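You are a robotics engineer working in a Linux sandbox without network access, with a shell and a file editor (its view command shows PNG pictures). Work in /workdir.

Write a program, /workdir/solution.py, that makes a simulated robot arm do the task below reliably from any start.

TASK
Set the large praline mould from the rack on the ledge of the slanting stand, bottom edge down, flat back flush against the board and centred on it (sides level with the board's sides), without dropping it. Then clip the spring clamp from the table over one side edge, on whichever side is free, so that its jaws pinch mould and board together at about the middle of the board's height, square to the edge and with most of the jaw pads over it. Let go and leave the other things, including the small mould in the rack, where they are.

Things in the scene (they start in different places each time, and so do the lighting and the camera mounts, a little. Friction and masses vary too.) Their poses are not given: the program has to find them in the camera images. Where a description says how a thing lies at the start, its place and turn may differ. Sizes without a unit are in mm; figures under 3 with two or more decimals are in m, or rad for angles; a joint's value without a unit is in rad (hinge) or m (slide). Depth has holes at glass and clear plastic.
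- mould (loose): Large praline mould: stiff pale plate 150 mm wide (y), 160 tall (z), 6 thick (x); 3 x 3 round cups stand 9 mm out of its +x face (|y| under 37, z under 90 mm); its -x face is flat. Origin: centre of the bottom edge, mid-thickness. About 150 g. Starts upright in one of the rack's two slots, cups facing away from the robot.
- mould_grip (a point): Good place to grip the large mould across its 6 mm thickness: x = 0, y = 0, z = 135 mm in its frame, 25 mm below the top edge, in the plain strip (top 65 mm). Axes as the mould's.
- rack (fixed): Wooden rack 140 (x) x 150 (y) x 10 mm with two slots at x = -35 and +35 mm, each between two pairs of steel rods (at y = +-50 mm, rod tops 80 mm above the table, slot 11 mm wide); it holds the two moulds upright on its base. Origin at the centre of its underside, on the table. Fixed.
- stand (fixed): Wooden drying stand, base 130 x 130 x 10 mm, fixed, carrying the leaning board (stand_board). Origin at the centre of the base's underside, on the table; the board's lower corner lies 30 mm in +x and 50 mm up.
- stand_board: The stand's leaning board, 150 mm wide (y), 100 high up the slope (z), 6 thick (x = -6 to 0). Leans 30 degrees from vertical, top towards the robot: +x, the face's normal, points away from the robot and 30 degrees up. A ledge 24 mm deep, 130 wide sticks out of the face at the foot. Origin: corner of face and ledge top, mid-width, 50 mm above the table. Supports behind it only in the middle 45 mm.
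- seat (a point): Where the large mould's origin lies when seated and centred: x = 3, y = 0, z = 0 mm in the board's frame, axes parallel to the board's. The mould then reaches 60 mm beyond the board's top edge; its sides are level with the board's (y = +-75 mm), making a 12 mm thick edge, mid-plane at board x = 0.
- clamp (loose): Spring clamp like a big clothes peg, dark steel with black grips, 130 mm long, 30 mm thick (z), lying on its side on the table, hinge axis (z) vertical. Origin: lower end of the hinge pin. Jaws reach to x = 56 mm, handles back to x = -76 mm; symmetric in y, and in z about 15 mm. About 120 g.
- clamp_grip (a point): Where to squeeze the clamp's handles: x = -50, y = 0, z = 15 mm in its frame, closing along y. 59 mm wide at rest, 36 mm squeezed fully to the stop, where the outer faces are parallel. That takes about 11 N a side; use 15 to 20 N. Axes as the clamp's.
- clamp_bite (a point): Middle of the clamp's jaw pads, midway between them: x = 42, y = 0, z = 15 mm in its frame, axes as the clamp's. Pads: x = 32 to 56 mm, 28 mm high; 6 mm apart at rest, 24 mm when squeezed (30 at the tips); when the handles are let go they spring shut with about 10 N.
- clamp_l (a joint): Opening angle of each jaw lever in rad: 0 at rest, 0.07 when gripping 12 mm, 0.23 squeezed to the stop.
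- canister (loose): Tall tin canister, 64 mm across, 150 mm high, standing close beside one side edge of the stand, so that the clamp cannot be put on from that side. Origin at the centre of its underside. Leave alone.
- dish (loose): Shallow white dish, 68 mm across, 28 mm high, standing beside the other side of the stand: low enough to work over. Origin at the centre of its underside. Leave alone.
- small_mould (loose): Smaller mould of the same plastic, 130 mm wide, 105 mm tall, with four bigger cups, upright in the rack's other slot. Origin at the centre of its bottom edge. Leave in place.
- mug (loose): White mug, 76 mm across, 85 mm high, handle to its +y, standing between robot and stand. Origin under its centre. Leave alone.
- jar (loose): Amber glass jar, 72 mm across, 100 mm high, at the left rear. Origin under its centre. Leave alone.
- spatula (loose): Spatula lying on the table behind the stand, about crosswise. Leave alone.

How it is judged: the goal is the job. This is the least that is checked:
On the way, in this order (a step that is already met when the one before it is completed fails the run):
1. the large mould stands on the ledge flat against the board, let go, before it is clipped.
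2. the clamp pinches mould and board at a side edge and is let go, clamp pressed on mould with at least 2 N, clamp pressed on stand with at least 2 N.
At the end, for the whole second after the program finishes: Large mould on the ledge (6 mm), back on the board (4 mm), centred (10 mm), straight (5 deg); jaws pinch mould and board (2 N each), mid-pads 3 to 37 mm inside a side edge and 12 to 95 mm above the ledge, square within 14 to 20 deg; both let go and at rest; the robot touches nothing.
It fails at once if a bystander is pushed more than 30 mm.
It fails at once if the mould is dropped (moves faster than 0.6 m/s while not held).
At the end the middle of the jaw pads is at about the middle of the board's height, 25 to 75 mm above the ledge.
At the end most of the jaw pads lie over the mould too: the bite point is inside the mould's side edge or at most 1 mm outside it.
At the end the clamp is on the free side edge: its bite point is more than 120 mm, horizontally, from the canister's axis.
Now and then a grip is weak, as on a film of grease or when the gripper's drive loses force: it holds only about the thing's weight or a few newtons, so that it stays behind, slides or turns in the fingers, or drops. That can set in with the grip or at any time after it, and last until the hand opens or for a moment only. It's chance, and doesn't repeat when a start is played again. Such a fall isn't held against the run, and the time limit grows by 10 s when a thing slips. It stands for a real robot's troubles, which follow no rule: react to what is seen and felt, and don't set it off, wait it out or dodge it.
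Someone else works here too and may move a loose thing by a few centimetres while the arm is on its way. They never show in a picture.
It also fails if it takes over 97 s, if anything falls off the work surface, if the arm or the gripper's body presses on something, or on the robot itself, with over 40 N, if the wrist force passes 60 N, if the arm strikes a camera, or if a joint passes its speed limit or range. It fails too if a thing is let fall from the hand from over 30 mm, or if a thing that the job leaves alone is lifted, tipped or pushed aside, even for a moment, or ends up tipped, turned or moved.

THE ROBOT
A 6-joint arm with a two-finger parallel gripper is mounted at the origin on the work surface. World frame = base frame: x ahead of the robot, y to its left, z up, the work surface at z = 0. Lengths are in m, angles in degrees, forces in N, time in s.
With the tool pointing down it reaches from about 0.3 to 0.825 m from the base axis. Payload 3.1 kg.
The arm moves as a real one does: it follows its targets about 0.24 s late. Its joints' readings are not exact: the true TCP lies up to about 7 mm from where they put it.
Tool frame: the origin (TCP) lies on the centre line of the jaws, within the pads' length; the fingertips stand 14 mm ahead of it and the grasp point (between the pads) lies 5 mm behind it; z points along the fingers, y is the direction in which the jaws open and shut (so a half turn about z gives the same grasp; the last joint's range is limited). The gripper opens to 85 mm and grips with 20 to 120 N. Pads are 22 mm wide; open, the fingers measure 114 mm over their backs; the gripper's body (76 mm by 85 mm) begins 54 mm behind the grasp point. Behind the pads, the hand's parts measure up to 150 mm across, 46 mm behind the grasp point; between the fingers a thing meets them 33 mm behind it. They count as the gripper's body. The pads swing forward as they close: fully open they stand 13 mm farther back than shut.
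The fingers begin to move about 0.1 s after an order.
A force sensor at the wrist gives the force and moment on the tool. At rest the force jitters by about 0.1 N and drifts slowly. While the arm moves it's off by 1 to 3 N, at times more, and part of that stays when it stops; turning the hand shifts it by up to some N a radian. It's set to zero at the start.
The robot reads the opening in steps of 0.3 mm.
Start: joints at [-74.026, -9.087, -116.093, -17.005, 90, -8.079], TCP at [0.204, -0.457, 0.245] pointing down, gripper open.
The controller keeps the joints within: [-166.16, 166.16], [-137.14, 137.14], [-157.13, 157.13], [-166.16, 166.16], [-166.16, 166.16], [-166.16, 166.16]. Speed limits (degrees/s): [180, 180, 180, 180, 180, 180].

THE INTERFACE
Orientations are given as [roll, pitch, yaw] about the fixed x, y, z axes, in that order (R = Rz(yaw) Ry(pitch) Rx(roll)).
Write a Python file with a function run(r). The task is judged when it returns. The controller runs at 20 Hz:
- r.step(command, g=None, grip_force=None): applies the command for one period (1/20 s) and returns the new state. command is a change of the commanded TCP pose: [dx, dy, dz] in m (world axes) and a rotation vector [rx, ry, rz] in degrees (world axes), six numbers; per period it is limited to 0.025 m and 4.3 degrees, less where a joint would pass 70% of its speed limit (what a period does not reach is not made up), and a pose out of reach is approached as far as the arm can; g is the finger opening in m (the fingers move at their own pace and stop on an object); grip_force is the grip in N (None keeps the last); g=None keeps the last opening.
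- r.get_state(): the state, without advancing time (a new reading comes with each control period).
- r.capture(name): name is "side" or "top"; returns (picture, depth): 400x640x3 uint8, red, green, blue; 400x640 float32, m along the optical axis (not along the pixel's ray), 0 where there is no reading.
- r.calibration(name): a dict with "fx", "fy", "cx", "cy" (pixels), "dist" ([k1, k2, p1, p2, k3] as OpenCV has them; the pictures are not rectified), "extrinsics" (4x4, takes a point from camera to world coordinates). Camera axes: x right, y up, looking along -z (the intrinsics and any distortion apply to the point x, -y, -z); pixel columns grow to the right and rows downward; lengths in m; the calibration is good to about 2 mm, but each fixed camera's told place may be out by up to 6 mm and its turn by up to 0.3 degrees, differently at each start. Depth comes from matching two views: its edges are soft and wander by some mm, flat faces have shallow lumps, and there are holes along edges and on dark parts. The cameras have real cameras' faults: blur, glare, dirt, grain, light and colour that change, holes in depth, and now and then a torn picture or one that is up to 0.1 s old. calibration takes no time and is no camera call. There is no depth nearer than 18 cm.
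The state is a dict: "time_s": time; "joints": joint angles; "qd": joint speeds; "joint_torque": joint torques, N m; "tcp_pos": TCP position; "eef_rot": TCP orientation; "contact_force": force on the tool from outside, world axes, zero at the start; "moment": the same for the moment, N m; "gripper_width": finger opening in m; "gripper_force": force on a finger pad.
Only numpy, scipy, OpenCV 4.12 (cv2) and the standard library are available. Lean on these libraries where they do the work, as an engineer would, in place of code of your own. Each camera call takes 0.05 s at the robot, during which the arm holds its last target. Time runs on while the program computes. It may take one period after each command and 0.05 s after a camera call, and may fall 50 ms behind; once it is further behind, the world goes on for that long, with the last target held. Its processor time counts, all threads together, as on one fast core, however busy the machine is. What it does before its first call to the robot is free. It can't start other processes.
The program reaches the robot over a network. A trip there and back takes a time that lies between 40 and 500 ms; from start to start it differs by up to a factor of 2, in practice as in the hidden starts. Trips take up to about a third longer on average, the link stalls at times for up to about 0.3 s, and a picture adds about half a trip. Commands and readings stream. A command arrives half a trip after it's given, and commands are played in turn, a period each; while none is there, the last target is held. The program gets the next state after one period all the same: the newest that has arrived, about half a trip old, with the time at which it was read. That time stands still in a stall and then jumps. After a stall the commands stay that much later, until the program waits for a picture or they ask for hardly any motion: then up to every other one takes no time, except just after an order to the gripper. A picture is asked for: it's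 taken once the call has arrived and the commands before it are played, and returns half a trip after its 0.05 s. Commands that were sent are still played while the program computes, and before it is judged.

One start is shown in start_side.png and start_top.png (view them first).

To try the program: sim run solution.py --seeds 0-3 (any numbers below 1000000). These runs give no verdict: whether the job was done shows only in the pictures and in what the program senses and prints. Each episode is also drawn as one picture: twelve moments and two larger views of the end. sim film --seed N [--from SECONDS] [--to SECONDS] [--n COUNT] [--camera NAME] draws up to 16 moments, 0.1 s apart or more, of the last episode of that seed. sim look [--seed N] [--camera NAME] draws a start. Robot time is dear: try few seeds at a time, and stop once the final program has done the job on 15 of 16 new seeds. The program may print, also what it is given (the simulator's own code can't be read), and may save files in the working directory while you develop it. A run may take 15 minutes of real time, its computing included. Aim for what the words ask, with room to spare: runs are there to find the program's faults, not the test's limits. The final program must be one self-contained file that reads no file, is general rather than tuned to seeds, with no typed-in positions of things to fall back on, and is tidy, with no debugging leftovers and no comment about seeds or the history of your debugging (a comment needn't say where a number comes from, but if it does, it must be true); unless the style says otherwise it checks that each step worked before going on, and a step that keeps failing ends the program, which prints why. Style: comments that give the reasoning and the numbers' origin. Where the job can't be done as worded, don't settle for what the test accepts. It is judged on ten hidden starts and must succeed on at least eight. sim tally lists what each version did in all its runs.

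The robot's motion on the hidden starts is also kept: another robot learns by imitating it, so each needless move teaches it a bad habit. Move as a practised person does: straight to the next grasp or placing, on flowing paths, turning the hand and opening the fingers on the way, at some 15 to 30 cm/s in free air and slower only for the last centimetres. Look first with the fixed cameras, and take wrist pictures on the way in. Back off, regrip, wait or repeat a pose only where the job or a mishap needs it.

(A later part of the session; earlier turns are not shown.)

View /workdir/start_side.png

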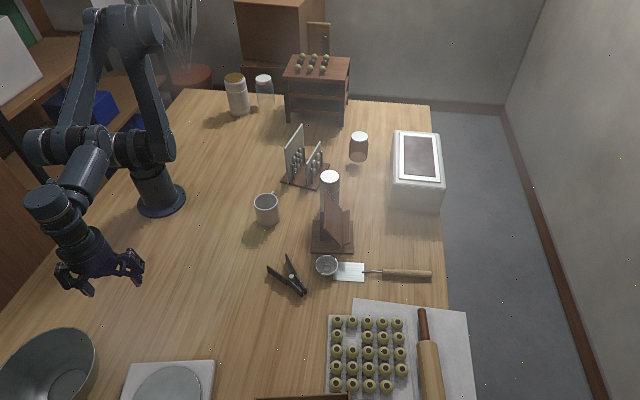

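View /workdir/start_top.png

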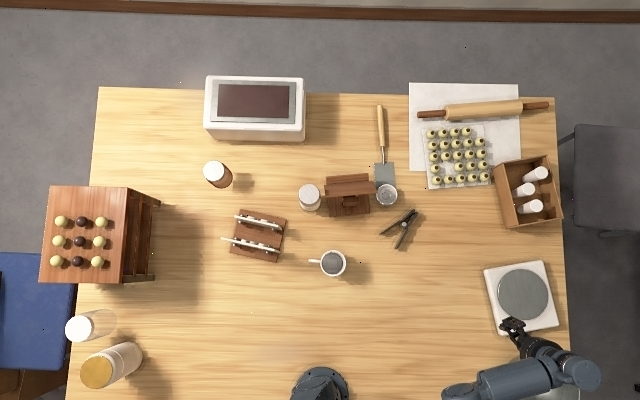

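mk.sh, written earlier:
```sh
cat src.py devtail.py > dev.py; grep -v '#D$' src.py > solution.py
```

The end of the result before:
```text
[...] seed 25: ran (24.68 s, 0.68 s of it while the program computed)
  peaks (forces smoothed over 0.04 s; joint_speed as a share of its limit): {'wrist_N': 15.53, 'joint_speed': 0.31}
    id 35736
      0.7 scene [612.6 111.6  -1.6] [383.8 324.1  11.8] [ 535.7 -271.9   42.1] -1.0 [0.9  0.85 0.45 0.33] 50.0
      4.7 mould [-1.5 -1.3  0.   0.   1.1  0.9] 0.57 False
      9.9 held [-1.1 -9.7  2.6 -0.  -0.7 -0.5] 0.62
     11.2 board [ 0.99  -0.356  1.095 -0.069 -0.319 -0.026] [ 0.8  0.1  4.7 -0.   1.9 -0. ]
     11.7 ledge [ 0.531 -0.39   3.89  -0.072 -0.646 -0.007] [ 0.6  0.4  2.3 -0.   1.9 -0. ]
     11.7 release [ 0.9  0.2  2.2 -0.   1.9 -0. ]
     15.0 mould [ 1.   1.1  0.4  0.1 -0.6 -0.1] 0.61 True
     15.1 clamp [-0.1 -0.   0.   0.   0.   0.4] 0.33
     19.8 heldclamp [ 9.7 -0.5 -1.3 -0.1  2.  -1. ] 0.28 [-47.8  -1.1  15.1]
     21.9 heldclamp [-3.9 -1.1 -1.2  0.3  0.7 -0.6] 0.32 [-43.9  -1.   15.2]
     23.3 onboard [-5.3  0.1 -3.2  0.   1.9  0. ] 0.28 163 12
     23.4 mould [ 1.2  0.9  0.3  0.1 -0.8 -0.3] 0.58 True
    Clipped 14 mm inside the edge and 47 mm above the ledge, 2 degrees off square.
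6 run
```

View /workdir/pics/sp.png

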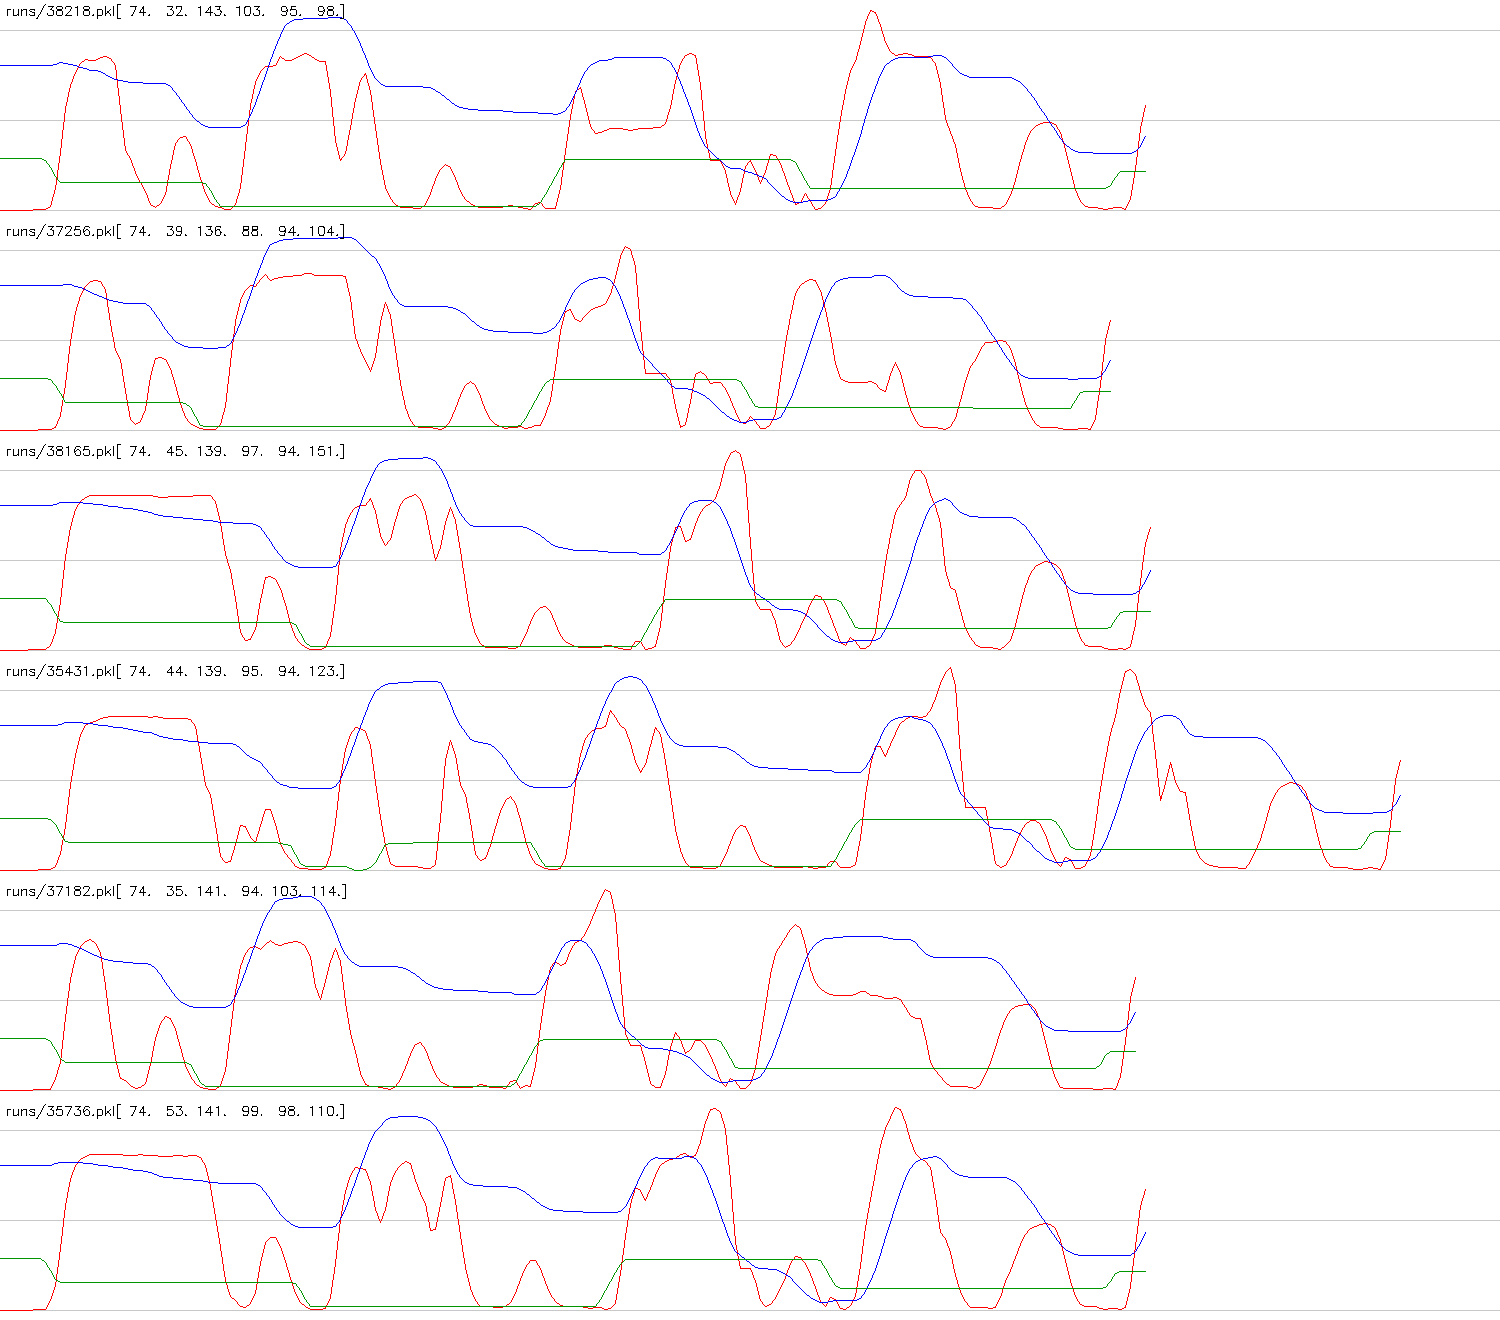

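```bash
cd /workdir && sh mk.sh && wc -l solution.py && cat solution.py | sed -n 1,420p
```

```bash
cd /workdir && sed -n 420,800p solution.py
```

```bash
cd /workdir && sed -n 800,1200p solution.py; sim tally | tail -40
```

```text
1072 solution.py
"""Seat the large praline mould on the slanting stand and clip it there with the spring clamp.

Depth finds the things roughly; their known edges, fitted to both colour pictures, place them
to a millimetre or two. Cameras and arm may disagree by 10 mm, more than the job allows, so
mould and clamp are each looked at once more in the hand, right by the stand, and moved by the
difference that is seen. The mould is then seated by touch.

Poses are 4x4 matrices in m and rad; helpers that take mm or degrees say so.
"""
import itertools

import cv2
import numpy as np
from scipy.optimize import approx_fprime
from scipy.spatial.transform import Rotation

cv2.setNumThreads(1)  # all threads' time counts, so more of them gain nothing
MM = 1e-3
DEG = np.pi / 180
inv = np.linalg.inv


# ---------------------------------------------------------------- poses

def pose(xyz=(0, 0, 0), rotvec=(0, 0, 0)):
    T = np.eye(4)
    T[:3, :3] = cv2.Rodrigues(np.asarray(rotvec, float))[0]
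    T[:3, 3] = xyz
    return T


def shift(x=0, y=0, z=0):
    """A translation given in mm."""
    return pose(np.array([x, y, z]) * MM)


def turned(x=0, y=0, z=0):
    """A rotation given as a rotation vector in degrees."""
    return pose(rotvec=np.array([x, y, z]) * DEG)


def on_table(x, y, yaw):
    return pose((x, y, 0), (0, 0, yaw))


def apply(T, points):
    return points @ T[:3, :3].T + T[:3, 3]


def nudged(T, d):
    """T moved by a translation and a rotation vector (six numbers) in its own axes."""
    return T @ pose(d[:3], d[3:])


def deviation(nominal, T):
    """T as seen from a nominal pose: position in mm, rotation vector in degrees."""
    D = inv(nominal) @ T
    return D[:3, 3] / MM, Rotation.from_matrix(D[:3, :3]).as_rotvec(degrees=True)


def sigma(mm, degrees):
    """Standard deviations of a pose along and about its own axes; 0 for what is known."""
    return np.r_[np.array(mm) * MM, np.array(degrees) * DEG]


UPRIGHT = sigma((7, 7, 0), (0, 0, 3))  # how well the rough search places a thing on the table


# ---------------------------------------------------------------- shapes

def box(x, y, z, frame=np.eye(4)):
    """A box from its extents in mm."""
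    lo, hi = np.sort([x, y, z], axis=1).T * MM
    return frame, lo, hi


def hidden(boxes, T, points, eye):
    """Which world points the boxes, placed at T, hide from the eye (ray-slab test)."""
    result = np.zeros(len(points), bool)
    for frame, lo, hi in boxes:
        back = inv(T @ frame)
        p = apply(back, points)
        ray = apply(back, eye) - p + 1e-12
        # Shrunk a little, so that a box does not hide its own front edges.
        t0, t1 = (lo + 0.2 * MM - p) / ray, (hi - 0.2 * MM - p) / ray
        leave = np.maximum(t0, t1).min(1)
        result |= (np.minimum(t0, t1).max(1) < leave) & (leave > 0)
    return result


class Shape:
    """A thing as a union of boxes, with their edges cut into pieces of about 15 mm."""

    def __init__(self, boxes, ring=None):
        """ring: radius and height in mm of a round top on the z axis, if there is one."""
        self.boxes = boxes
        mids, spans, faces = [], [], []
        for (frame, lo, hi), along in itertools.product(boxes, range(3)):
            a, b = (along + 1) % 3, (along + 2) % 3
            length = hi[along] - lo[along]
            count = round(length / (15 * MM)) if length > 12 * MM else 0
            for sa, sb, i in itertools.product((-1, 1), (-1, 1), range(count)):
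                p = np.empty(3)
                p[along] = lo[along] + (i + 0.5) * length / count
                p[a] = hi[a] if sa > 0 else lo[a]
                p[b] = hi[b] if sb > 0 else lo[b]
                mids.append(apply(frame, p))
                spans.append(frame[:3, along] * length / count)
                faces.append([sa * frame[:3, a], sb * frame[:3, b]])
        straight = len(mids)
        if ring:
            radius, height = np.array(ring) * MM
            for turn in np.arange(0, 360, 24) * DEG:
                radial = np.array([np.cos(turn), np.sin(turn), 0])
                mids.append(radius * radial + (0, 0, height))
                spans.append(7 * MM * np.cross((0, 0, 1), radial))
                faces.append([-radial, -radial])
        self.mids, self.spans, self.faces = map(np.array, (mids, spans, faces))
        self.on_ring = np.arange(len(mids)) >= straight

    def strength(self, slope, pieces, normals, camera, T):
        """Edge strength from the colour's slope across the pieces: any change counts."""
        return np.linalg.norm(slope, axis=2)


class ClampShape(Shape):
    """The clamp at a lever angle. The bars' thickness and the pin's size were read off pictures.

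    Shadows mimic its thin bars, so only edges of the right sense count: dark inside the bars'
    outline, bright inside the top of the hinge pin.
    """

    def __init__(self, angle):
        boxes = []
        for s in (-1, 1):  # the handles are parallel at 0.23 rad, the jaws at 0.07
            handle, jaw = (pose(rotvec=(0, 0, s * (angle - parallel))) for parallel in (0.23, 0.07))
            boxes += [box((-76, -2), (s * 12.5, s * 18), (0, 30), handle),
                      box((2, 56), (s * 8, s * 14), (0, 30), jaw)]
        super().__init__(boxes, ring=(8, 31))

    def strength(self, slope, pieces, normals, camera, T):
        points, faces = apply(T, self.mids[pieces]), self.faces[pieces] @ T[:3, :3].T
        facing = np.einsum("nfk,nk->nf", faces, camera.eye - points) > 0
        outline = (facing[:, 0] != facing[:, 1]) | self.on_ring[pieces]
        to_bright = camera.project(points + MM * faces.sum(1))[0] - camera.project(points)[0]
        sense = np.sign((to_bright * normals).sum(1)) * outline
        return np.maximum(slope.mean(2) * sense[:, None], 0)


BOARD = shift(30, 0, 50) @ turned(y=-30)  # in the stand's frame
STAND = Shape([box((-65, 65), (-65, 65), (0, 10)),
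               box((-6, 0), (-75, 75), (0, 100), BOARD),
               box((0, 24), (-65, 65), (-6, 0), BOARD)])
MOULD = Shape([box((-3, 3), (-75, 75), (0, 160))])
RACK = Shape([box((-70, 70), (-75, 75), (0, 10))])
CANISTER_LID = Shape([], ring=(32, 150))
CLAMP, CLAMP_BITING, CLAMP_SQUEEZED = ClampShape(0), ClampShape(0.07), ClampShape(0.23)


# ---------------------------------------------------------------- cameras

class Camera:
    def __init__(self, cal):
        self.K = np.array([[cal["fx"], 0, cal["cx"]], [0, cal["fy"], cal["cy"]], [0, 0, 1]])
        self.dist = np.array(cal["dist"], float)
        self.pose = np.array(cal["extrinsics"]) @ np.diag([1, -1, -1, 1])  # OpenCV's axes
        pixels = np.indices((640, 400), np.float32).T.reshape(-1, 1, 2)
        plane = cv2.undistortPoints(pixels, self.K, self.dist).reshape(400, 640, 2)
        self.rays = np.dstack([plane, np.ones((400, 640), np.float32)])

    @property
    def eye(self):
        return self.pose[:3, 3]

    def project(self, points, camera_pose=None):
        """Pixels and depths of world points (cv2.projectPoints spends its time on Jacobians)."""
        q = apply(inv(self.pose if camera_pose is None else camera_pose), points)
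        x, y = q[..., 0] / q[..., 2], q[..., 1] / q[..., 2]
        k1, k2, p1, p2, k3 = self.dist
        r2 = x * x + y * y
        radial = 1 + r2 * (k1 + r2 * (k2 + r2 * k3))
        u = x * radial + 2 * p1 * x * y + p2 * (r2 + 2 * x * x)
        v = y * radial + 2 * p2 * x * y + p1 * (r2 + 2 * y * y)
        return np.stack([u, v], -1) * self.K.diagonal()[:2] + self.K[:2, 2], q[..., 2]


def sample(image, pixels):
    """Bilinear image values at an (n, m, 2) array of pixels."""
    return cv2.remap(image, pixels.astype(np.float32), None, cv2.INTER_LINEAR,
                     borderMode=cv2.BORDER_REPLICATE)


class View:
    """One picture with its depth."""

    def __init__(self, camera, picture, depth):
        self.camera, self.depth = camera, depth
        # In log colours an edge is about as strong in a shadow as in full light.
        self.colour = cv2.log(picture.astype(np.float32) + 25)
        self.nearest = cv2.erode(np.where(depth > 0, depth, np.float32(np.inf)), np.ones((3, 3)))

    def gap(self, points):
        """How far behind each world point the seen surface lies; huge in a hole in the depth."""
        pixels, depth = self.camera.project(points)
        u, v = np.moveaxis(np.clip(np.round(pixels), 0, (639, 399)).astype(int), -1, 0)
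        return self.nearest[v, u] - depth

    def shows(self, points):
        """False where something, such as the arm, stands well in front of the world points."""
        return self.gap(points) > -0.06

    def cloud(self):
        """World points, with the depth's bias and tilt taken out so that the table is at z = 0."""
        cam, have = self.camera, self.depth > 0
        rays, depth = cam.rays[have], self.depth[have]
        world = rays @ cam.pose[:3, :3].T.astype(np.float32)
        # The table's error is fitted as a plane in inverse depth, dropping outliers by turns.
        few = slice(None, None, 23)
        table = (abs(cam.eye + world[few] * depth[few, None] - (0.5, 0, 0)) < (0.3, 0.5, 0.03)).all(1)
        A, error = rays[few][table], (-world[few, 2] / cam.eye[2] - 1 / depth[few])[table]
        keep = np.ones(len(A), bool)
        for _ in range(4):
            plane = np.linalg.lstsq(A[keep], error[keep], rcond=None)[0]
            miss = abs(A @ plane - error)
            keep = miss < 3 * np.median(miss)
        return cam.eye + world * (depth / (1 + depth * (rays @ plane)))[:, None]


# ---------------------------------------------------------------- rough search, on a map of the table

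CELL = 4 * MM
MAP = np.stack(np.meshgrid(np.arange(0.16, 0.8, CELL), np.arange(-0.6, 0.6, CELL), indexing="ij"), -1)
IN_REACH = abs(np.linalg.norm(MAP, axis=-1) - 0.55) < 0.25


def distance_from(T):
    return np.linalg.norm(MAP - T[:2, 3], axis=-1)


def height_map(points):
    """The highest point over each cell; small holes are filled, larger ones count as table."""
    cells = np.round((points[:, :2] - MAP[0, 0]) / CELL).astype(int)
    inside = ((cells >= 0) & (cells < MAP.shape[:2])).all(1)
    heights = np.full(MAP.shape[:2], -1, np.float32)
    np.maximum.at(heights, tuple(cells[inside].T), points[inside, 2].astype(np.float32))
    heights = np.where(heights > -1, heights, cv2.dilate(heights, np.ones((3, 3))))
    return np.where(heights > -1, heights, 0)


def search(image, template, radius, yaws, allowed=True):
    """Score (up to 1) and pose of each match of template(x_mm, y_mm), best first; yaws in degrees."""
    n = round(radius / CELL)
    gx, gy = np.mgrid[-n:n + 1, -n:n + 1] * CELL / MM
    padded = cv2.copyMakeBorder(image.astype(np.float32), n, n, n, n, cv2.BORDER_CONSTANT)
    variance = cv2.blur(padded ** 2, gx.shape) - cv2.blur(padded, gx.shape) ** 2
    variation = np.sqrt(np.maximum(variance, 0))[n:-n, n:-n]
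    scores, yaws = [], np.radians(yaws)
    for yaw in yaws:
        c, s = np.cos(yaw), np.sin(yaw)
        patch = cv2.GaussianBlur(template(c * gx + s * gy, c * gy - s * gx).astype(np.float32), (0, 0), 0.8)
        # Normalised correlation, with a floor so that a faint likeness on bare table scores low.
        scores.append(cv2.matchTemplate(padded, patch - patch.mean(), cv2.TM_CCORR) / (
            patch.size * patch.std() * np.maximum(variation, 0.7 * patch.std())))
    scores = np.array(scores)
    best = scores.max(0) * allowed
    while True:
        i, j = np.unravel_index(best.argmax(), best.shape)
        T = on_table(*MAP[i, j], yaws[scores[:, i, j].argmax()])
        yield best[i, j], T
        best[distance_from(T) < radius] = -1


def confirmed(views, shape, matches, origin):
    """Edge contrast and pose of the one of the best three matches that the edges bear out best.

    Thin things match weakly in depth, so that the spatula or a box's edge can come close.
    """
    options = []
    for score, T in itertools.islice(matches, 3):
        contrast = np.mean([align([view], shape, T @ origin, UPRIGHT, (), 9)[1] for view in views])
        options.append((score + contrast, contrast, T @ origin))
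    return max(options, key=lambda option: option[0])[1:]


def find_stand(heights):
    def template(x, y):  # as the soft depth shows it, a few mm larger to the front
        board = (abs(y) < 75) & (x > -21) & (x < 34)
        ledge = (abs(y) < 65) & (x >= 34) & (x < 58)
        support = (abs(y) < 22) & (x > -40) & (x <= -21)
        base = np.maximum(abs(x), abs(y)) < 65
        return np.select([board, ledge, support, base], [np.minimum(106 - 1.6 * x, 135), 58, 100, 10]) * MM
    return next(search(np.where(heights < 0.2, heights, 0), template, 0.072, range(-45, 46, 5)))


def find_canister(heights, stand):
    lid = abs(heights - 0.15) < 0.012
    return next(search(lid, lambda x, y: np.hypot(x, y) < 32, 0.04, [0], distance_from(stand) < 0.2))


def find_mould(views, heights, stand, canister):
    """By its top edge, 170 mm up in the rack: nothing else so tall is long and thin."""
    tall = (abs(heights - 0.16) < 0.03) & (distance_from(stand) > 0.09) & (distance_from(canister) > 0.045)
    matches = search(tall, lambda x, y: (abs(x) < 6) & (abs(y) < 72), 0.088, range(-60, 61, 4), IN_REACH)
    return confirmed(views, MOULD, matches, shift(z=10))


def find_rack(heights, mould):
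    """The rack's centre is midway to the small mould, 70 mm before or behind the large one."""
    x = max((-70, 70), key=lambda x: np.percentile(heights[distance_from(mould @ shift(x)) < 0.025], 90))
    return mould @ shift(x / 2, 0, -10)


def find_clamp(views, heights):
    """A V on the table that is both raised a little and darker than what lies round it."""
    def template(x, y):
        x = x - 10  # centred on the clamp's length, not on its hinge
        handles = (abs(abs(y) - 15.5 + 0.234 * x) < 4) & (x > -72) & (x < 0)
        return handles | (abs(x - 25) < 31) & (abs(y) < 12)
    top = views[0]
    pixels = top.camera.project(np.dstack([MAP, np.full(heights.shape, 0.02)]))[0]
    dark = cv2.morphologyEx(sample(top.colour, pixels).mean(2), cv2.MORPH_BLACKHAT, np.ones((11, 11)))
    low = cv2.dilate(heights, np.ones((5, 5))) < 0.05
    cue = (np.clip(dark / 0.5, 0, 1) + np.clip(heights / 0.02, 0, 1)) * low
    return confirmed(views, CLAMP, search(cue, template, 0.072, range(0, 360, 10), IN_REACH), shift(10))


# ---------------------------------------------------------------- fine fits, to edges in the pictures

class Edges:
    """The edge pieces of a placed shape that a view shows, and the contrast across each."""

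    STEP = 0.5  # pixels between samples across an edge

    def __init__(self, view, shape, T, reach, others=()):
        self.camera = cam = view.camera
        points = apply(T, shape.mids)
        pixels = cam.project(points)[0]
        span = cam.project(apply(T, shape.mids + shape.spans))[0] - pixels
        length = np.linalg.norm(span, axis=1)
        seen = view.shows(points) & (length > 1.5)
        for other, place in [(shape, T), *others]:
            seen &= ~hidden(other.boxes, place, points, cam.eye)
        self.points, self.pixels, span = shape.mids[seen], pixels[seen], span[seen]
        self.normals = span[:, ::-1] * (1, -1) / length[seen, None]
        across = np.arange(-reach - self.STEP, reach + 1.5 * self.STEP, self.STEP)
        self.offsets = across[1:-1]
        self.contrast = np.zeros((0, len(self.offsets)))
        if seen.any():
            line = self.pixels[:, None] + across[:, None] * self.normals[:, None]
            profile = np.mean([sample(view.colour, line + f * span[:, None])
                               for f in (-0.4, -0.2, 0, 0.2, 0.4)], 0)
            slope = shape.strength(profile[:, 2:] - profile[:, :-2], seen, self.normals, cam, T)
            # Saturating at 1, so that many fair edges outvote a few glaring ones.
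            self.contrast = slope / (slope + 0.25)

    def moved(self, T, camera_pose=None):
        """How far each piece moves across itself, in pixels, if the shape is at T instead."""
        pixels = self.camera.project(apply(T, self.points), camera_pose)[0]
        return ((pixels - self.pixels) * self.normals).sum(1)

    def peaks(self):
        """Sub-pixel offset and height of each piece's likeliest peak of contrast."""
        c, rows = self.contrast, np.arange(len(self.contrast))
        mid = c[:, 1:-1]
        worth = mid * ((mid >= c[:, :-2]) & (mid > c[:, 2:])) * np.exp(-0.5 * self.offsets[1:-1] ** 2)
        k = worth.argmax(1) + 1
        before, at, after = c[rows, k - 1], c[rows, k], c[rows, k + 1]
        fraction = np.clip(0.5 * (before - after) / np.minimum(before - 2 * at + after, -1e-6), -1, 1)
        return self.offsets[k] + fraction * self.STEP, at * (worth.max(1) > 0)


def align(views, shape, T, spread, others, reach):
    """The pose near T that lays the shape's edges on the most contrast, and that contrast's mean.

    The search is by the cross-entropy method: the two edges of a 6 mm plate are only 2 pixels
    apart, and a local fit would often take one for the other.
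    """
    axes = np.diag(spread)[spread > 0]
    edges = [Edges(view, shape, T, reach, others) for view in views]
    contrast = np.vstack([e.contrast for e in edges]).astype(np.float32)
    if len(contrast) < 6:
        return T, 0.0
    gain = np.array([np.concatenate([e.moved(nudged(T, axis / 10)) for e in edges]) * 10 for axis in axes])
    rows = np.arange(len(contrast), dtype=np.float32)
    rng = np.random.default_rng(0)
    mean, cov = np.zeros(len(axes)), np.eye(len(axes))
    for count in (1000, 400, 250, 150, 150, 150):
        trials = rng.multivariate_normal(mean, cov, count)
        columns = ((trials @ gain + reach) / Edges.STEP).astype(np.float32)
        total = cv2.remap(contrast, columns, np.tile(rows, (count, 1)), cv2.INTER_CUBIC).sum(1)
        elite = np.argsort(0.25 * (trials ** 2).sum(1) - total)[:20]
        mean, cov = trials[elite[:5]].mean(0), np.cov(trials[elite].T) + 1e-4 * np.eye(len(axes))
    # The 10 extra pieces in the mean keep a lucky match of a few edges from winning.
    return nudged(T, mean @ axes), total[elite[0]] / (len(rows) + 10)


def locate(views, shape, starts, spread, others=()):
    """The best fit from several starting poses, refined along its own edges, and its contrast."""
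    fits = sorted((align(views, shape, T, spread, others, 9) for T in starts), key=lambda fit: -fit[1])
    return max((align(views, shape, T, spread / 2, others, 5) for T, _ in fits[:2]), key=lambda fit: fit[1])


def register(views, things):
    """Correct the cameras' poses so that both pictures agree; returns the things' poses.

    things: (shape, rough pose, spread). Each is first matched in each picture alone, since the
    told camera poses can disagree by 15 mm. One least-squares fit of all poses then explains
    all matches, with the told poses as priors.
    """
    priors = [view.camera.pose for view in views] + [T for _, T, _ in things]
    # For the cameras, half of the 6 mm and 0.3 degrees that they may be out by.
    spreads = np.array([sigma([3] * 3, [0.15] * 3)] * len(views) + [spread for *_, spread in things])
    free = spreads > 0

    def poses(x):
        d = np.zeros(spreads.shape)
        d[free] = x * spreads[free]
        return [nudged(T, di) for T, di in zip(priors, d)]

    def misses(x, matches):
```

```text
    def misses(x, matches):
        T = poses(x)
        return np.concatenate([(e.moved(T[k], T[i]) - offset) * weight for i, k, e, offset, weight in matches])

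    x = np.zeros(free.sum())
    for alone in (True, False):
        matches = []
        for k, (shape, _, spread) in enumerate(things, len(views)):
            now = poses(x)[k]
            if alone:
                fits = [locate([view], shape, [now @ turned(z=z) for z in (-3, 3)], spread)[0] for view in views]
            else:
                fits = [locate(views, shape, [now], spread / 2)[0]] * len(views)
            for i, (view, T) in enumerate(zip(views, fits)):
                edges = Edges(view, shape, T, 2)
                matches.append((i, k, edges, *edges.peaks()))
        # The problem is as good as linear. Reweighting with a Cauchy loss that narrows from
        # 3 pixels to 0.3 drops the false matches without sticking at the start.
        J = approx_fprime(x, misses, 1e-3, matches)
        at_zero = misses(x, matches) - J @ x
        for scale in np.geomspace(3, 0.3, 20):
            weighted = J.T / (scale ** 2 + (at_zero + J @ x) ** 2) * (scale / 0.3) ** 2
            x = np.linalg.solve(weighted @ J + np.eye(len(x)), -weighted @ at_zero)
        for view, T in zip(views, poses(x)):
            view.camera.pose = T
    return poses(x)[len(views):]


def mould_is_at(views, T):
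    """Whether the depth shows the mould's top strip: the bare board fits its edges too."""
    strip = apply(T, np.array([(0, y, z) for y in range(-60, 61, 10) for z in (115, 130, 145)]) * MM)
    gap = np.concatenate([view.gap(strip) for view in views])
    return (abs(gap) < 0.025).sum() > 2 * ((gap > 0.025) & (gap < 1)).sum() + 3


# ---------------------------------------------------------------- the arm

PERIOD = 0.05
SPEED = 0.26  # m/s, in free air
TURN_SPEED = 72 * DEG  # per s; the controller's cap is 86 degrees
# The gripper's least force, in N. It is what the clamp asks for, and the mould slides in it
# before the wrist's 60 N are reached.
SQUEEZE = 20
DOWN = turned(x=180)
# The arm's given start, which is the controller's first target; its yaw is joint 1 minus joint 6.
START = shift(204, -457, 245) @ turned(z=-74.026 + 8.079) @ DOWN


def coords(T):
    """A hand pose as position, two tilts and a yaw.

    A straight line in these never passes through a yaw of 180 degrees, where joint 6 has its gap.
    """
    return np.r_[T[:3, 3], Rotation.from_matrix((T @ DOWN)[:3, :3]).as_euler("XYZ")]


def from_coords(c):
    return pose(c[:3], Rotation.from_euler("XYZ", c[3:]).as_rotvec()) @ DOWN


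def azimuth(T):
    return np.arctan2(T[1, 3], T[0, 3])


def joint1(T):
    """Joint 1 for a hand that points down: the wrist is set off 70 mm to the side."""
    return azimuth(T) - np.arcsin(0.07 / np.hypot(*T[:2, 3]))


def arm_boxes(T):
    """Open fingers, hand and last link for a hand at T; lengths fitted to the joint readings."""
    link = pose(T[:3, 3], (0, 0, joint1(T)))
    return [box((-20, 20), (-75, 75), (-95, 0), T), box((-42, 42), (-42, 42), (-265, -55), T),
            box((-260, 0), (-45, 45), (175, 265), link)]


def stroke(a, b, speed=SPEED):
    """Steps, one a period, of a straight move from pose a to b, with smooth ramps."""
    delta = coords(b) - coords(a)
    cruise = max(np.linalg.norm(delta[:3]) / speed, np.linalg.norm(delta[3:]) / TURN_SPEED)
    ramp = np.hanning(round(np.clip(cruise, 0.25, 0.5) / PERIOD) + 2)[1:-1]
    profile = np.convolve(np.ones(int(cruise / PERIOD) + 1), ramp)
    return np.outer(profile / profile.sum(), delta) if abs(delta).max() > 1e-6 else np.zeros((0, 6))


def overlaid(*parts):
    """The sum of strokes, each given as (first period, steps): this rounds the corners."""
    total = np.zeros((max(at + len(steps) for at, steps in parts), 6))
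    for at, steps in parts:
        total[at:at + len(steps)] += steps
    return total


def periods_within(steps, distance):
    """How many of the first steps stay within a distance."""
    return int((np.linalg.norm(np.cumsum(steps[:, :3], 0), axis=1) <= distance).sum())


def backed(T, height):
    """The hand pose T, drawn back along the fingers until the TCP is at least at a height."""
    return T @ pose((0, 0, max(height - T[2, 3], 0) / T[2, 2]))


class Arm:
    def __init__(self, robot):
        self.robot = robot
        self.opening = None
        # The first reading falls some 5 mm short of the given start. That is an offset in the
        # joint readings, so it turns with the base; all poses here are corrected for it.
        self.offset = START[:3, 3] - self.state["tcp_pos"]
        self.sent = START
        self.target = self.bias(START) @ START

    def bias(self, T):
        return pose(apply(on_table(0, 0, azimuth(T) - azimuth(START)), self.offset))

    @property
    def state(self):
        return self.robot.get_state()

    @property
    def tcp(self):
        state = self.state
        T = pose(state["tcp_pos"], Rotation.from_euler("xyz", state["eef_rot"], degrees=True).as_rotvec())
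        return self.bias(T) @ T

    @property
    def lag(self):
        return np.linalg.norm((self.tcp - self.target)[:3, 3])

    @property
    def width(self):
        return self.state["gripper_width"]

    @property
    def firm(self):
        return self.state["gripper_force"] > 0.7 * SQUEEZE

    @property
    def wrench(self):
        state = self.state
        return np.r_[state["contact_force"], state["moment"]]

    def send(self, T):
        raw = inv(self.bias(T)) @ T
        turn = Rotation.from_matrix(raw[:3, :3] @ self.sent[:3, :3].T).as_rotvec(degrees=True)
        self.robot.step(np.r_[(raw - self.sent)[:3, 3], turn], self.opening, SQUEEZE)
        self.target, self.sent = T, raw

    def wait(self, seconds, until=lambda: False):
        """Hold the target for at most so long; True if the condition came about."""
        for _ in range(round(seconds / PERIOD)):
            if until():
                return True
            self.send(self.target)
        return until()

    def follow(self, steps, stop=lambda: False):
        """Play the steps; False if the stop condition cut them short."""
        for c in coords(self.target) + np.cumsum(steps, 0):
            self.send(from_coords(c))
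            if stop():
                return False
        return True

    def move(self, T, speed=SPEED, stop=lambda: False):
        return self.follow(stroke(self.target, T, speed), stop)

    def travel(self, goal, height, leave, arrive, stop=lambda: False, speed=SPEED):
        """Back off to a height, cross, and come in along the fingers, as one flowing path.

        The crossing, with all of the turning, starts once the hand has backed off by `leave`
        and ends while it has `arrive` still to go; that last stretch is made at `speed`.
        """
        out, over = backed(self.target, height), backed(goal, height)
        up, across, down = stroke(self.target, out), stroke(out, over), stroke(over, goal, speed)
        cross_at = periods_within(up, leave)
        down_at = cross_at + max(len(across) - len(down) + periods_within(down[::-1], arrive), 0)
        return self.follow(overlaid((0, up), (cross_at, across), (down_at, down)), stop)

    def blocked(self, limit):
        """A stop condition: the push along the fingers has grown by a limit, in N, since now."""
        before = self.wrench[:3]
        return lambda: (before - self.wrench[:3]) @ self.target[:3, 2] > limit

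    def relent(self):
        """Take back the part of the target that the arm has not yet reached."""
        self.move(self.tcp)

    def grip(self, least, most, clear):
        """Close on something that is between two widths, with a second try from `clear`; True if firm."""
        for _ in range(2):
            self.opening = 0.0
            if self.wait(1.0, lambda: self.firm and least < self.width < most):
                return True
            self.release(clear)
        return False

    def release(self, opening, clear=None):
        """Open, and wait until the fingers are `clear` apart (by default, nearly there)."""
        self.opening = opening
        self.wait(1.0, lambda: self.width > (clear or opening - 4 * MM))


# ---------------------------------------------------------------- the job

MOULD_GRIP = shift(z=130) @ turned(z=-90) @ DOWN  # the TCP lies 5 mm beyond the grasp point
# Deep, with the fingertips 5 mm off the table, and nearer the hinge than the named grip: as the
# fingers open only the spring presses on them, and on a longer lever the clamp's jaws droop.
CLAMP_GRIP = shift(-38, 0, 17)
# Openings that mean the clamp is held open: 35 mm is read at the stop, and friction on the
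# table can hold back the last 5 mm until it is lifted.
SQUEEZED = 30 * MM, 42 * MM
BITE = shift(42, 0, 15)
# In mm inside the edge. The pads are wholly on from 10, the tips would meet the cups at 24,
# and the clamp backs out by about 3 as it is let go.
BITE_DEPTH = 19
ENTRY = 200  # mm above the ledge: the jaws are then 25 mm above the mould's top edge
CARRY = 0.26  # TCP height at which the turning, tilting clamp clears the seated mould (0.19)
CARRY_MOULD = 0.325  # TCP height at which the mould's foot clears the canister by 45 mm
# The least mean contrast that counts as seen: true fits mostly give twice as much, and the
# clamp's shape on bare table under 0.1.
SEEN_MOULD, SEEN_CLAMP = 0.25, 0.12
FOUND_CLAMP = 0.19  # for a search of the whole table, where clutter reaches 0.14


class Mishap(Exception):
    """A step went wrong; the hand is empty, and another try makes sense."""


class GiveUp(Exception):
    """The job cannot go on."""


class Job:
    def __init__(self, robot):
        self.robot, self.arm = robot, Arm(robot)
        self.cameras = {name: Camera(robot.calibration(name)) for name in ("top", "side")}
        self.survey()

    def run(self):
        for _ in range(6):
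            try:
                if not self.is_seated(self.mould):
                    self.seat_mould()
                return self.clip()
            except Mishap as mishap:
                print("Mishap:", mishap)
            if self.arm.state["time_s"] > 82:  # a try takes some 12 of the 97 s
                raise GiveUp("no time for another try")
        raise GiveUp("too many mishaps")

    # -------- looking

    def look(self, names=("top", "side")):
        return [View(self.cameras[name], *self.robot.capture(name)) for name in names]

    def look_at_rest(self):
        """Pictures of what the hand holds, and the TCP pose that goes with them."""
        self.arm.wait(1.0, lambda: self.arm.lag < 3 * MM)
        return self.look(), self.arm.tcp

    def survey(self):
        """Find everything, and make the two cameras agree on it."""
        for _ in range(3):
            views = self.look()
            from_top, from_side = (height_map(view.cloud()) for view in views)
            heights = np.maximum(from_top, from_side)
            s1, stand = find_stand(from_top)
            s2, canister = find_canister(from_top, stand)
            s3, mould = find_mould(views, heights, stand, canister)
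            s4, clamp = find_clamp(views, from_top)
            if min(s1, s2) > 0.6 and min(s3, s4) > SEEN_CLAMP:
                break
        else:
            raise GiveUp("stand, canister, mould and clamp are not all to be seen")
        self.stand, self.mould, rack, self.clamp, canister = register(views, [
            (STAND, stand, UPRIGHT), (MOULD, mould, sigma((7, 7, 0), (0, 1, 4))),
            (RACK, find_rack(heights, mould), UPRIGHT), (CLAMP, clamp, UPRIGHT),
            (CANISTER_LID, canister, sigma((7, 7, 1), (0, 0, 0)))])
        self.lay_at = self.clamp  # its last place on the table
        self.board = self.stand @ BOARD
        self.seat = self.board @ shift(3)
        self.free_side = -np.sign((inv(self.stand) @ canister)[1, 3])
        self.bite_height = self.roomy_height(rack @ shift(-35 * np.sign((inv(rack) @ self.mould)[0, 3])))
        self.aside = backed(rack @ DOWN, 0.3)
        self.first_side_view = views[1]
        # The obstacles for the clamp's part of the job: without the arm, with the mould seated.
        self.heights = np.where((from_top > 0.3) | (distance_from(START) < 0.12), 0, from_top)
        for y in range(-70, 71, 10):
            self.heights[distance_from(self.seat @ shift(0, y, 145)) < 0.015] = 0.19

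    def headroom(self, T, other, radius):
        """The rise from T after which a load of that radius can climb at 45 degrees towards `other`."""
        way = (other - T)[:2, 3] + 1e-9
        way /= np.linalg.norm(way)
        along, across = np.moveaxis((MAP - T[:2, 3]) @ np.array([way, (-way[1], way[0])]).T, -1, 0)
        ahead = (along > 0) & (abs(across) < radius + 0.015)
        tallest = (self.heights - np.maximum(distance_from(T) - radius, 0))[ahead].max(initial=0)
        return max(tallest + 0.03 - T[2, 3], 0.01)

    def scenery(self):
        return [(STAND, self.stand), (MOULD, self.mould)]

    def approach(self, hover, height, arrive):
        """Take the empty hand to a hover pose: by way of the height, unless it is close by."""
        close = np.linalg.norm((hover - self.arm.target)[:2, 3]) < 0.1
        self.arm.travel(hover, hover[2, 3] if close else height, 0.05, arrive)

    # -------- the mould

    def is_seated(self, mould):
        (x, y, z), turn = deviation(self.seat, mould)
        return abs(x) < 4 and abs(y) < 7 and abs(z) < 5 and np.linalg.norm(turn) < 4

    def see_mould(self, views, place):
        """The mould resting at a place, maybe slid sideways or with its foot out; or None."""
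        starts = [place @ shift(y=y) for y in (0, -22, 22)] + [place @ shift(10) @ turned(y=-6)]
        mould, contrast = locate(views, MOULD, starts, sigma((2, 7, 1), (0.3, 1.2, 0.7)), [(STAND, self.stand)])
        return mould if contrast > SEEN_MOULD and mould_is_at(views, mould) else None

    def find_mould_again(self, views, places):
        """Update the mould's pose from the first place where it is; one more look if need be."""
        for again in (False, True):
            views = self.look() if again else views
            for place in places:
                mould = self.see_mould(views, place)
                if mould is not None:
                    self.mould = mould
                    return
        raise GiveUp("the mould is neither in the rack nor on the ledge")

    def grip_mould(self):
        arm = self.arm
        arm.opening = 45 * MM
        self.approach(self.mould @ shift(z=75) @ MOULD_GRIP, 0.215, 0.03)
        # It may have been moved meanwhile. The hand now hides it from above, and the side view
        # alone is good to only 6 mm along the plate.
        seen = self.see_mould(self.look(["side"]), self.mould)
        if seen is not None and np.linalg.norm(deviation(self.mould @ MOULD_GRIP, seen @ MOULD_GRIP)[0]) > 7:
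            self.mould = seen
        if not arm.move(self.mould @ MOULD_GRIP, 0.14, arm.blocked(10)):
            arm.relent()
            raise Mishap("a finger struck the mould")
        arm.wait(0.6, lambda: arm.lag < 15 * MM)  # the rest is made up before the fingers touch
        if not arm.grip(4 * MM, 8 * MM, 30 * MM):
            arm.move(backed(arm.target, CARRY))
            self.find_mould_again(self.look(), [self.mould])
            raise Mishap("no firm grip on the mould")

    def mould_is_lost(self):
        return self.arm.width < 3 * MM

    def carry_mould(self):
        """Take the mould to just above its seat, unless it slips out on the way."""
        arm, picked = self.arm, self.arm.target

        def weak_in_slot():
            return not arm.firm and arm.target[2, 3] < picked[2, 3] + 0.06

        # Until the cameras have checked it, it keeps 12 mm off the board and the canister's side.
        hover = self.seat @ shift(12, 12 * self.free_side, 45) @ MOULD_GRIP
        height = CARRY_MOULD if self.mould[2, 3] < 0.03 else 0  # no lift if it is on the ledge already
        # 100 mm of lift frees it from the 70 mm rods.
        done = arm.travel(hover, height, 0.1, 0.105, lambda: self.mould_is_lost() or weak_in_slot())
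        if not done and not self.mould_is_lost():
            arm.move(picked, 0.05, arm.blocked(6))
            arm.wait(0.3)
            arm.release(45 * MM)
            raise Mishap("the grip on the mould went weak, so it was set down again")

    def see_held_mould(self):
        """The hand's pose in the mould's frame as the cameras see it, or None if it is lost.

        This takes in their offset from the arm as well as any sliding in the fingers.
        """
        for _ in range(3):
            if self.mould_is_lost():
                return None
            views, tcp = self.look_at_rest()
            starts = [tcp @ turned(y=swing) @ inv(MOULD_GRIP) @ shift(z=-slid)
```

```text
            starts = [tcp @ turned(y=swing) @ inv(MOULD_GRIP) @ shift(z=-slid)
                      for slid, swing in ((0, 0), (15, 0), (30, 0), (10, -8), (10, 8))]
            mould, contrast = locate(views, MOULD, starts, sigma((4, 5, 6), (2, 1, 0.5)), [(STAND, self.stand)])
            if contrast > SEEN_MOULD and mould_is_at(views, mould):
                return inv(mould) @ tcp
        raise GiveUp("the mould in the hand is not to be seen")

    def feel_for_seat(self, at_rest):
        """Creep towards the board and down the slope, each way until it is felt; True if both are.

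        The arm runs on for 0.3 s after a touch, and the ledge pushes back with some 10 N a mm,
        hence only 5 mm/s.
        """
        arm = self.arm
        normal, across, slope = self.board[:3, :3].T
        ways = {"board": normal, "ledge": slope}
        for _ in range(44):  # 11 mm
            load = arm.wrench - at_rest
            if self.mould_is_lost() or load[:3] @ slope > 20:
                return False
            # The foot is 0.35 m from the sensor, so 0.7 N on the board shows clearly as a moment.
            felt = {"board": -load[3:] @ across > 0.25, "ledge": load[:3] @ slope > 2.5}
            step = np.zeros(3)
            for name, way in list(ways.items()):
                if felt[name]:
                    step += 1.5 * MM * way  # take back the run-on
                    del ways[name]
                else:
                    step -= 5 * MM * PERIOD * way
            arm.send(pose(step) @ arm.target)
            if not ways:
                return True
        return False

    def seat_mould(self):
        arm = self.arm
        self.grip_mould()
        self.carry_mould()
        for _ in range(3):
            grip = self.see_held_mould()
            if grip is None:
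                arm.release(45 * MM)
                self.find_mould_again(self.look(), [self.seat, self.mould])
                raise Mishap("the mould slipped from the fingers")
            (_, y, z), _ = deviation(self.seat, arm.tcp @ inv(grip))
            if z < 10:
                # It has slid down to the ledge: leave it there, for a fresh grip if it needs one.
                arm.release(45 * MM)
                self.find_mould_again(self.look(), [self.seat @ shift(y=y)])
                raise Mishap("the mould slid in the fingers")
            at_rest = arm.wrench
            # Foot first, by 2 degrees: pressed on at the grip, which is above the board's top
            # edge, the foot would lever off the board.
            if not arm.move(self.seat @ shift(0.5, 0, 4) @ turned(y=2) @ grip, 0.1, arm.blocked(8)):
                arm.relent()
            elif self.feel_for_seat(at_rest):
                arm.release(85 * MM, clear=14 * MM)
                self.mould = self.seat  # checked in the next pictures, before the clamp is taken
                return
        raise GiveUp("the mould does not come to rest on the ledge")

    # -------- the clamp

    def clip_pose(self, height):
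        """The clamp on the free side edge with its bite so many mm above the ledge."""
        side = self.free_side
        return self.board @ shift(0, side * (75 - BITE_DEPTH), height) @ turned(z=-90 * side) @ inv(BITE)

    def roomy_height(self, small_mould):
        """The bite's height: mid-board, or up to 15 mm more if the hand would brush the small mould."""
        top_edge = np.linspace((3, -70, 115), (3, 70, 115), 29) * MM
        x, y, z = apply(inv(self.clip_pose(50) @ CLAMP_GRIP) @ small_mould, top_edge).T / MM
        # How far behind the TCP the hand, 64 mm open, comes within 6 mm of such a point.
        room = np.interp(abs(y) - 6, (47, 65, 70), (25, 45, 90))
        return 50 + np.clip((z - room)[(abs(x) < 28) & (abs(y) < 76)].max(initial=0), 0, 15)

    def choose_clamp_grip(self):
        """Of the two ways round, the one with less turning that keeps joint 6 well in range."""
        def cost(grip):
            pick = self.clamp @ grip
            yaws = [coords(T)[5] for T in (self.arm.target, pick, self.clip_pose(ENTRY) @ grip)]
            return abs(np.diff(yaws)).sum() + 100 * (abs(joint1(pick) - yaws[1]) > 145 * DEG)
        return min((CLAMP_GRIP @ turned(z=z) @ DOWN for z in (0, 180)), key=cost)

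    def lookout(self, grasp):
        """A hover pose, as near above the grasp as can be, that leaves the clamp in view."""
        points = apply(self.clamp, CLAMP.mids[::3])
        top, side = self.cameras["top"].eye, self.cameras["side"].eye
        from_side = self.first_side_view.shows(points) & ~hidden(MOULD.boxes, self.seat, points, side)
        options = []
        for away, way in [(0, 0), *itertools.product((35, 70), np.arange(0, 360, 45) * DEG)]:
            T = shift(away * np.cos(way), away * np.sin(way), 55) @ grasp
            arm = arm_boxes(T)
            seen = ((~hidden(arm, np.eye(4), points, top)).mean()
                    + 0.7 * (from_side & ~hidden(arm, np.eye(4), points, side)).mean())
            # Nearer the base than 0.36 m, joint 3 comes close to its limit.
            if away == 0 or (np.hypot(*T[:2, 3]) > 0.36 and (self.heights[distance_from(T) < 0.09] < 0.05).all()):
                options.append((max(0.8 - seen, 0) + away / 300, T))
        return min(options, key=lambda option: option[0])[1]

    def see_clamp_on_table(self, views, places, least):
        """The clamp within a few centimetres of one of the places, or None."""
        ring = [shift(28 * np.cos(way), 28 * np.sin(way)) for way in np.arange(0, 360, 45) * DEG]
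        starts = [T @ step for T in places for step in [shift(), *ring]]
        clamp, contrast = locate(views, CLAMP, starts, sigma((8, 8, 0), (0, 0, 6)), self.scenery())
        return clamp if contrast > least else None

    def see_clamp_on_board(self, views, heights):
        """The clamp biting near one of the heights, or None. It can only slide and turn in the plane."""
        starts = [self.clip_pose(height) @ BITE @ turned(y=droop) @ inv(BITE)
                  for height in heights for droop in (-15, 0, 15)]
        clamp, contrast = locate(views, CLAMP_BITING, starts, sigma((5, 1, 6), (0, 6, 0)), self.scenery())
        gap = np.concatenate([view.gap(apply(clamp, CLAMP_BITING.mids)) for view in views])
        there = (abs(gap) < 0.03).sum() > ((gap > 0.03) & (gap < 1)).sum()
        return clamp if there and contrast > SEEN_CLAMP else None

    def find_clamp_again(self):
        """Search the table and the free edge for it; if the arm hides it, move aside first."""
        arm = self.arm
        arm.opening = 85 * MM
        for aside in (False, True):
            if aside:
                arm.travel(self.aside, self.aside[2, 3], 0.12, 0)
            else:
                arm.move(backed(arm.target, CARRY))
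            arm.wait(0.6)  # for the arm, and a falling clamp, to come to rest
            views = self.look()
            places = [find_clamp(views, height_map(views[0].cloud()))[1], self.lay_at]
            clamp = self.see_clamp_on_table(views, places, FOUND_CLAMP)
            if clamp is not None and self.has_room(clamp):
                self.clamp = self.lay_at = clamp
                return
            self.clamp = self.see_clamp_on_board(views, range(20, 150, 20))
            if self.clamp is not None:
                return
        raise GiveUp("the clamp is neither on the board nor lying on its side with room to grip it")

    def has_room(self, clamp):
        """Whether the open hand, 150 mm by 85, can come down on a clamp that lies there."""
        x, y = np.moveaxis(abs(apply(inv(clamp @ CLAMP_GRIP), np.dstack([MAP, self.heights]))[..., :2]), -1, 0)
        fingers, hand = (x < 0.018) & (y < 0.064), (x < 0.045) & (y < 0.08)
        return (self.heights[fingers] < 0.04).all() and (self.heights[hand] < 0.06).all()

    def grip_clamp(self):
        """Squeeze the clamp open where it is; returns the hand's pose in the clamp's frame."""
        arm = self.arm
        arm.opening = 85 * MM
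        grip = self.choose_clamp_grip()
        lying = self.clamp[2, 3] < 0.01
        hover = self.lookout(self.clamp @ grip) if lying else self.clamp @ shift(z=55) @ grip
        self.approach(hover, CARRY, self.headroom(hover, arm.target, 0.075))
        # One look serves to check the seated mould and to see if the clamp has been moved.
        views = self.look()
        self.find_mould_again(views, [self.seat])
        if lying:
            if not self.is_seated(self.mould):
                raise Mishap("the mould is not seated squarely")
            clamp = self.see_clamp_on_table(views, [self.clamp], SEEN_CLAMP)
            if clamp is None:
                self.find_clamp_again()
                raise Mishap("the clamp was not where it had been")
            self.clamp = self.lay_at = clamp
        # Any sideways step is over 40 mm above the grasp, before the fingertips reach the handles.
        # The pads swing forward as they squeeze, so the hand rises with them and spares the table.
        grasp = self.clamp @ grip
        if not arm.travel(grasp @ shift(z=3), arm.target[2, 3], 0, 0.04, arm.blocked(10), 0.09):
            arm.relent()
            raise Mishap("a finger struck the clamp")
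        arm.wait(0.6, lambda: arm.lag < 18 * MM)
        arm.opening = 0.0
        arm.move(grasp @ shift(z=-3))
        if not arm.grip(*SQUEEZED, 80 * MM):
            self.find_clamp_again()
            raise Mishap("no firm grip on the clamp")
        return grip

    def clamp_is_slack(self):
        """Gone from the fingers, or forcing them open."""
        return not SQUEEZED[0] < self.arm.width < SQUEEZED[1] + MM

    def see_held_clamp(self, grip):
        """The hand's pose in the clamp's frame as the cameras see it, or None if it is badly held."""
        for _ in range(2):
            if self.clamp_is_slack():
                return None
            views, tcp = self.look_at_rest()
            expected = tcp @ inv(grip)
            starts = [expected @ CLAMP_GRIP @ turned(y=droop) @ inv(CLAMP_GRIP) for droop in range(-15, 80, 15)]
            steady, loose = sigma((5, 3, 3), (0.4, 0.8, 0.4)), sigma((5, 4, 5), (0.5, 5, 0.5))
            clamp, contrast = locate(views, CLAMP_SQUEEZED, [expected], steady, self.scenery())
            slipped = locate(views, CLAMP_SQUEEZED, starts, loose, self.scenery())
            # Droop is hard to see, and a free fit gains up to 7% by chance: ask for twice that.
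            if slipped[1] > 1.14 * contrast:
                clamp, contrast = slipped
            if contrast > SEEN_CLAMP:
                # The hand can make up for 25 degrees, and must stay clear of the mould's edge.
                seen = inv(clamp) @ tcp
                return seen if seen[2, 2] < -np.cos(25 * DEG) and seen[0, 3] < -22 * MM else None
        return None

    def put_clamp_back(self, grip):
        """Lay a badly held clamp down where it last lay; the table levels it if it droops."""
        arm, place = self.arm, self.lay_at @ grip

        def gone():
            return arm.width < SQUEEZED[0]

        if not gone() and np.linalg.norm((arm.target - place)[:2, 3]) > 0.02:
            arm.travel(place @ shift(z=-100), CARRY, 0.12, 0.05, gone)
        if not gone():
            blocked = arm.blocked(12)
            if not arm.move(place, 0.08, lambda: gone() or blocked()):
                arm.relent()
            arm.wait(0.3)
        arm.release(85 * MM)
        self.find_clamp_again()
        raise Mishap("the clamp slipped in the fingers")

    def slide_on(self, grip):
        """Slide the open jaws down the edge, from above the mould; True once they are seen in place.

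        From above, unlike from the side, a touch cannot push the mould off centre, and the hand
        keeps out of the rack's way.
        """
        arm, goal = self.arm, self.clip_pose(self.bite_height)
        grip = self.see_held_clamp(grip)
        for _ in range(3):
            if grip is None:
                return False
            blocked = arm.blocked(15)
            arm.travel(goal @ grip, arm.target[2, 3], 0, 0.105, lambda: self.clamp_is_slack() or blocked(), 0.15)
            if blocked():
                arm.relent()
            if arm.width > SQUEEZED[1] and (inv(self.board) @ arm.tcp)[2, 3] < 0.13:
                # The jaws have sprung shut on the board, which holds the clamp for a fresh grip.
                arm.release(64 * MM)
                arm.grip(*SQUEEZED, 64 * MM)
            grip = self.see_held_clamp(grip)
            if grip is not None:
                (x, _, z), turn = deviation(goal @ BITE, arm.tcp @ inv(grip) @ BITE)
                if abs(x) < 6 and abs(z) < 15 and abs(turn[1]) < 9:
                    return True
        return False

    def clip(self):
        arm = self.arm
        grip = self.grip_clamp()
        entry = self.clip_pose(ENTRY) @ grip
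        leave = self.headroom(arm.target, entry, 0.1) + 0.01  # the jaws reach 95 mm out and 17 mm down
        if not (arm.travel(entry, CARRY, leave, 0.02, self.clamp_is_slack) and self.slide_on(grip)):
            self.put_clamp_back(grip)
        # At full speed, which leaves the jaws little time to droop; the handles spread to about 52 mm.
        arm.release(64 * MM, clear=54 * MM)
        arm.move(arm.target @ shift(z=-90))
        views = self.look()
        self.clamp = self.see_clamp_on_board(views, [self.bite_height])
        if self.clamp is None:
            self.find_clamp_again()
        self.find_mould_again(views, [self.seat])
        (x, _, z), turn = deviation(self.clip_pose(50) @ BITE, self.clamp @ BITE)
        if not (abs(x) < 12 and abs(z) < 22 and np.linalg.norm(turn) < 13):
            raise Mishap("the clamp is not squarely on the middle of the edge")
        if not self.is_seated(self.mould):
            raise GiveUp("the mould has shifted under the clamp")
        print(f"Clipped {BITE_DEPTH + x:.0f} mm inside the edge and {50 + z:.0f} mm above the ledge, "
              f"{np.linalg.norm(turn):.0f} degrees off square.")


def run(r):
    try:
        Job(r).run()
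    except GiveUp as reason:
        print("Stopped:", reason)
versions 1-2: 20 runs
version 3, dev.py: 2 runs, on seeds 0-1; peak wrist force 21 N, highest fall 0 mm, largest shift of a thing to be left alone 0 mm
version 4, dev.py: 4 runs, on seeds 2-5; peak wrist force 28 N, highest fall 0 mm, largest shift of a thing to be left alone 0 mm
version 5, dev.py: 4 runs, on seeds 5-8; peak wrist force 36 N, highest fall 0 mm, largest shift of a thing to be left alone 0 mm
version 6, dev.py: 6 runs, on seeds 7,9-13; peak wrist force 20 N, highest fall 0 mm, largest shift of a thing to be left alone 0 mm
version 7, inj0.py: 1 runs, on seeds 14; peak wrist force 19 N, highest fall 98 mm, largest shift of a thing to be left alone 0 mm
version 8, inj1.py: 1 runs, on seeds 15; peak wrist force 56 N, highest fall 1 mm, largest shift of a thing to be left alone 0 mm
version 9, inj2.py: 1 runs, on seeds 16; peak wrist force 62 N, highest fall 29 mm, largest shift of a thing to be left alone 25 mm
version 10, inj3.py: 1 runs, on seeds 17; peak wrist force 24 N, highest fall 136 mm, largest shift of a thing to be left alone 0 mm
version 11, inj0.py: 1 runs, on seeds 16; peak wrist force 56 N, highest fall 39 mm, largest shift of a thing to be left alone 0 mm
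version 12, inj1.py: 1 runs, on seeds 18; peak wrist force 16 N, highest fall 0 mm, largest shift of a thing to be left alone 0 mm
version 13, inj2.py: 1 runs, on seeds 19; peak wrist force 9 N, highest fall 154 mm, largest shift of a thing to be left alone 0 mm
version 14, dev.py: 6 runs, on seeds 20-25; peak wrist force 18 N, highest fall 4 mm, largest shift of a thing to be left alone 0 mm
The program as it stands hasn't run.
```

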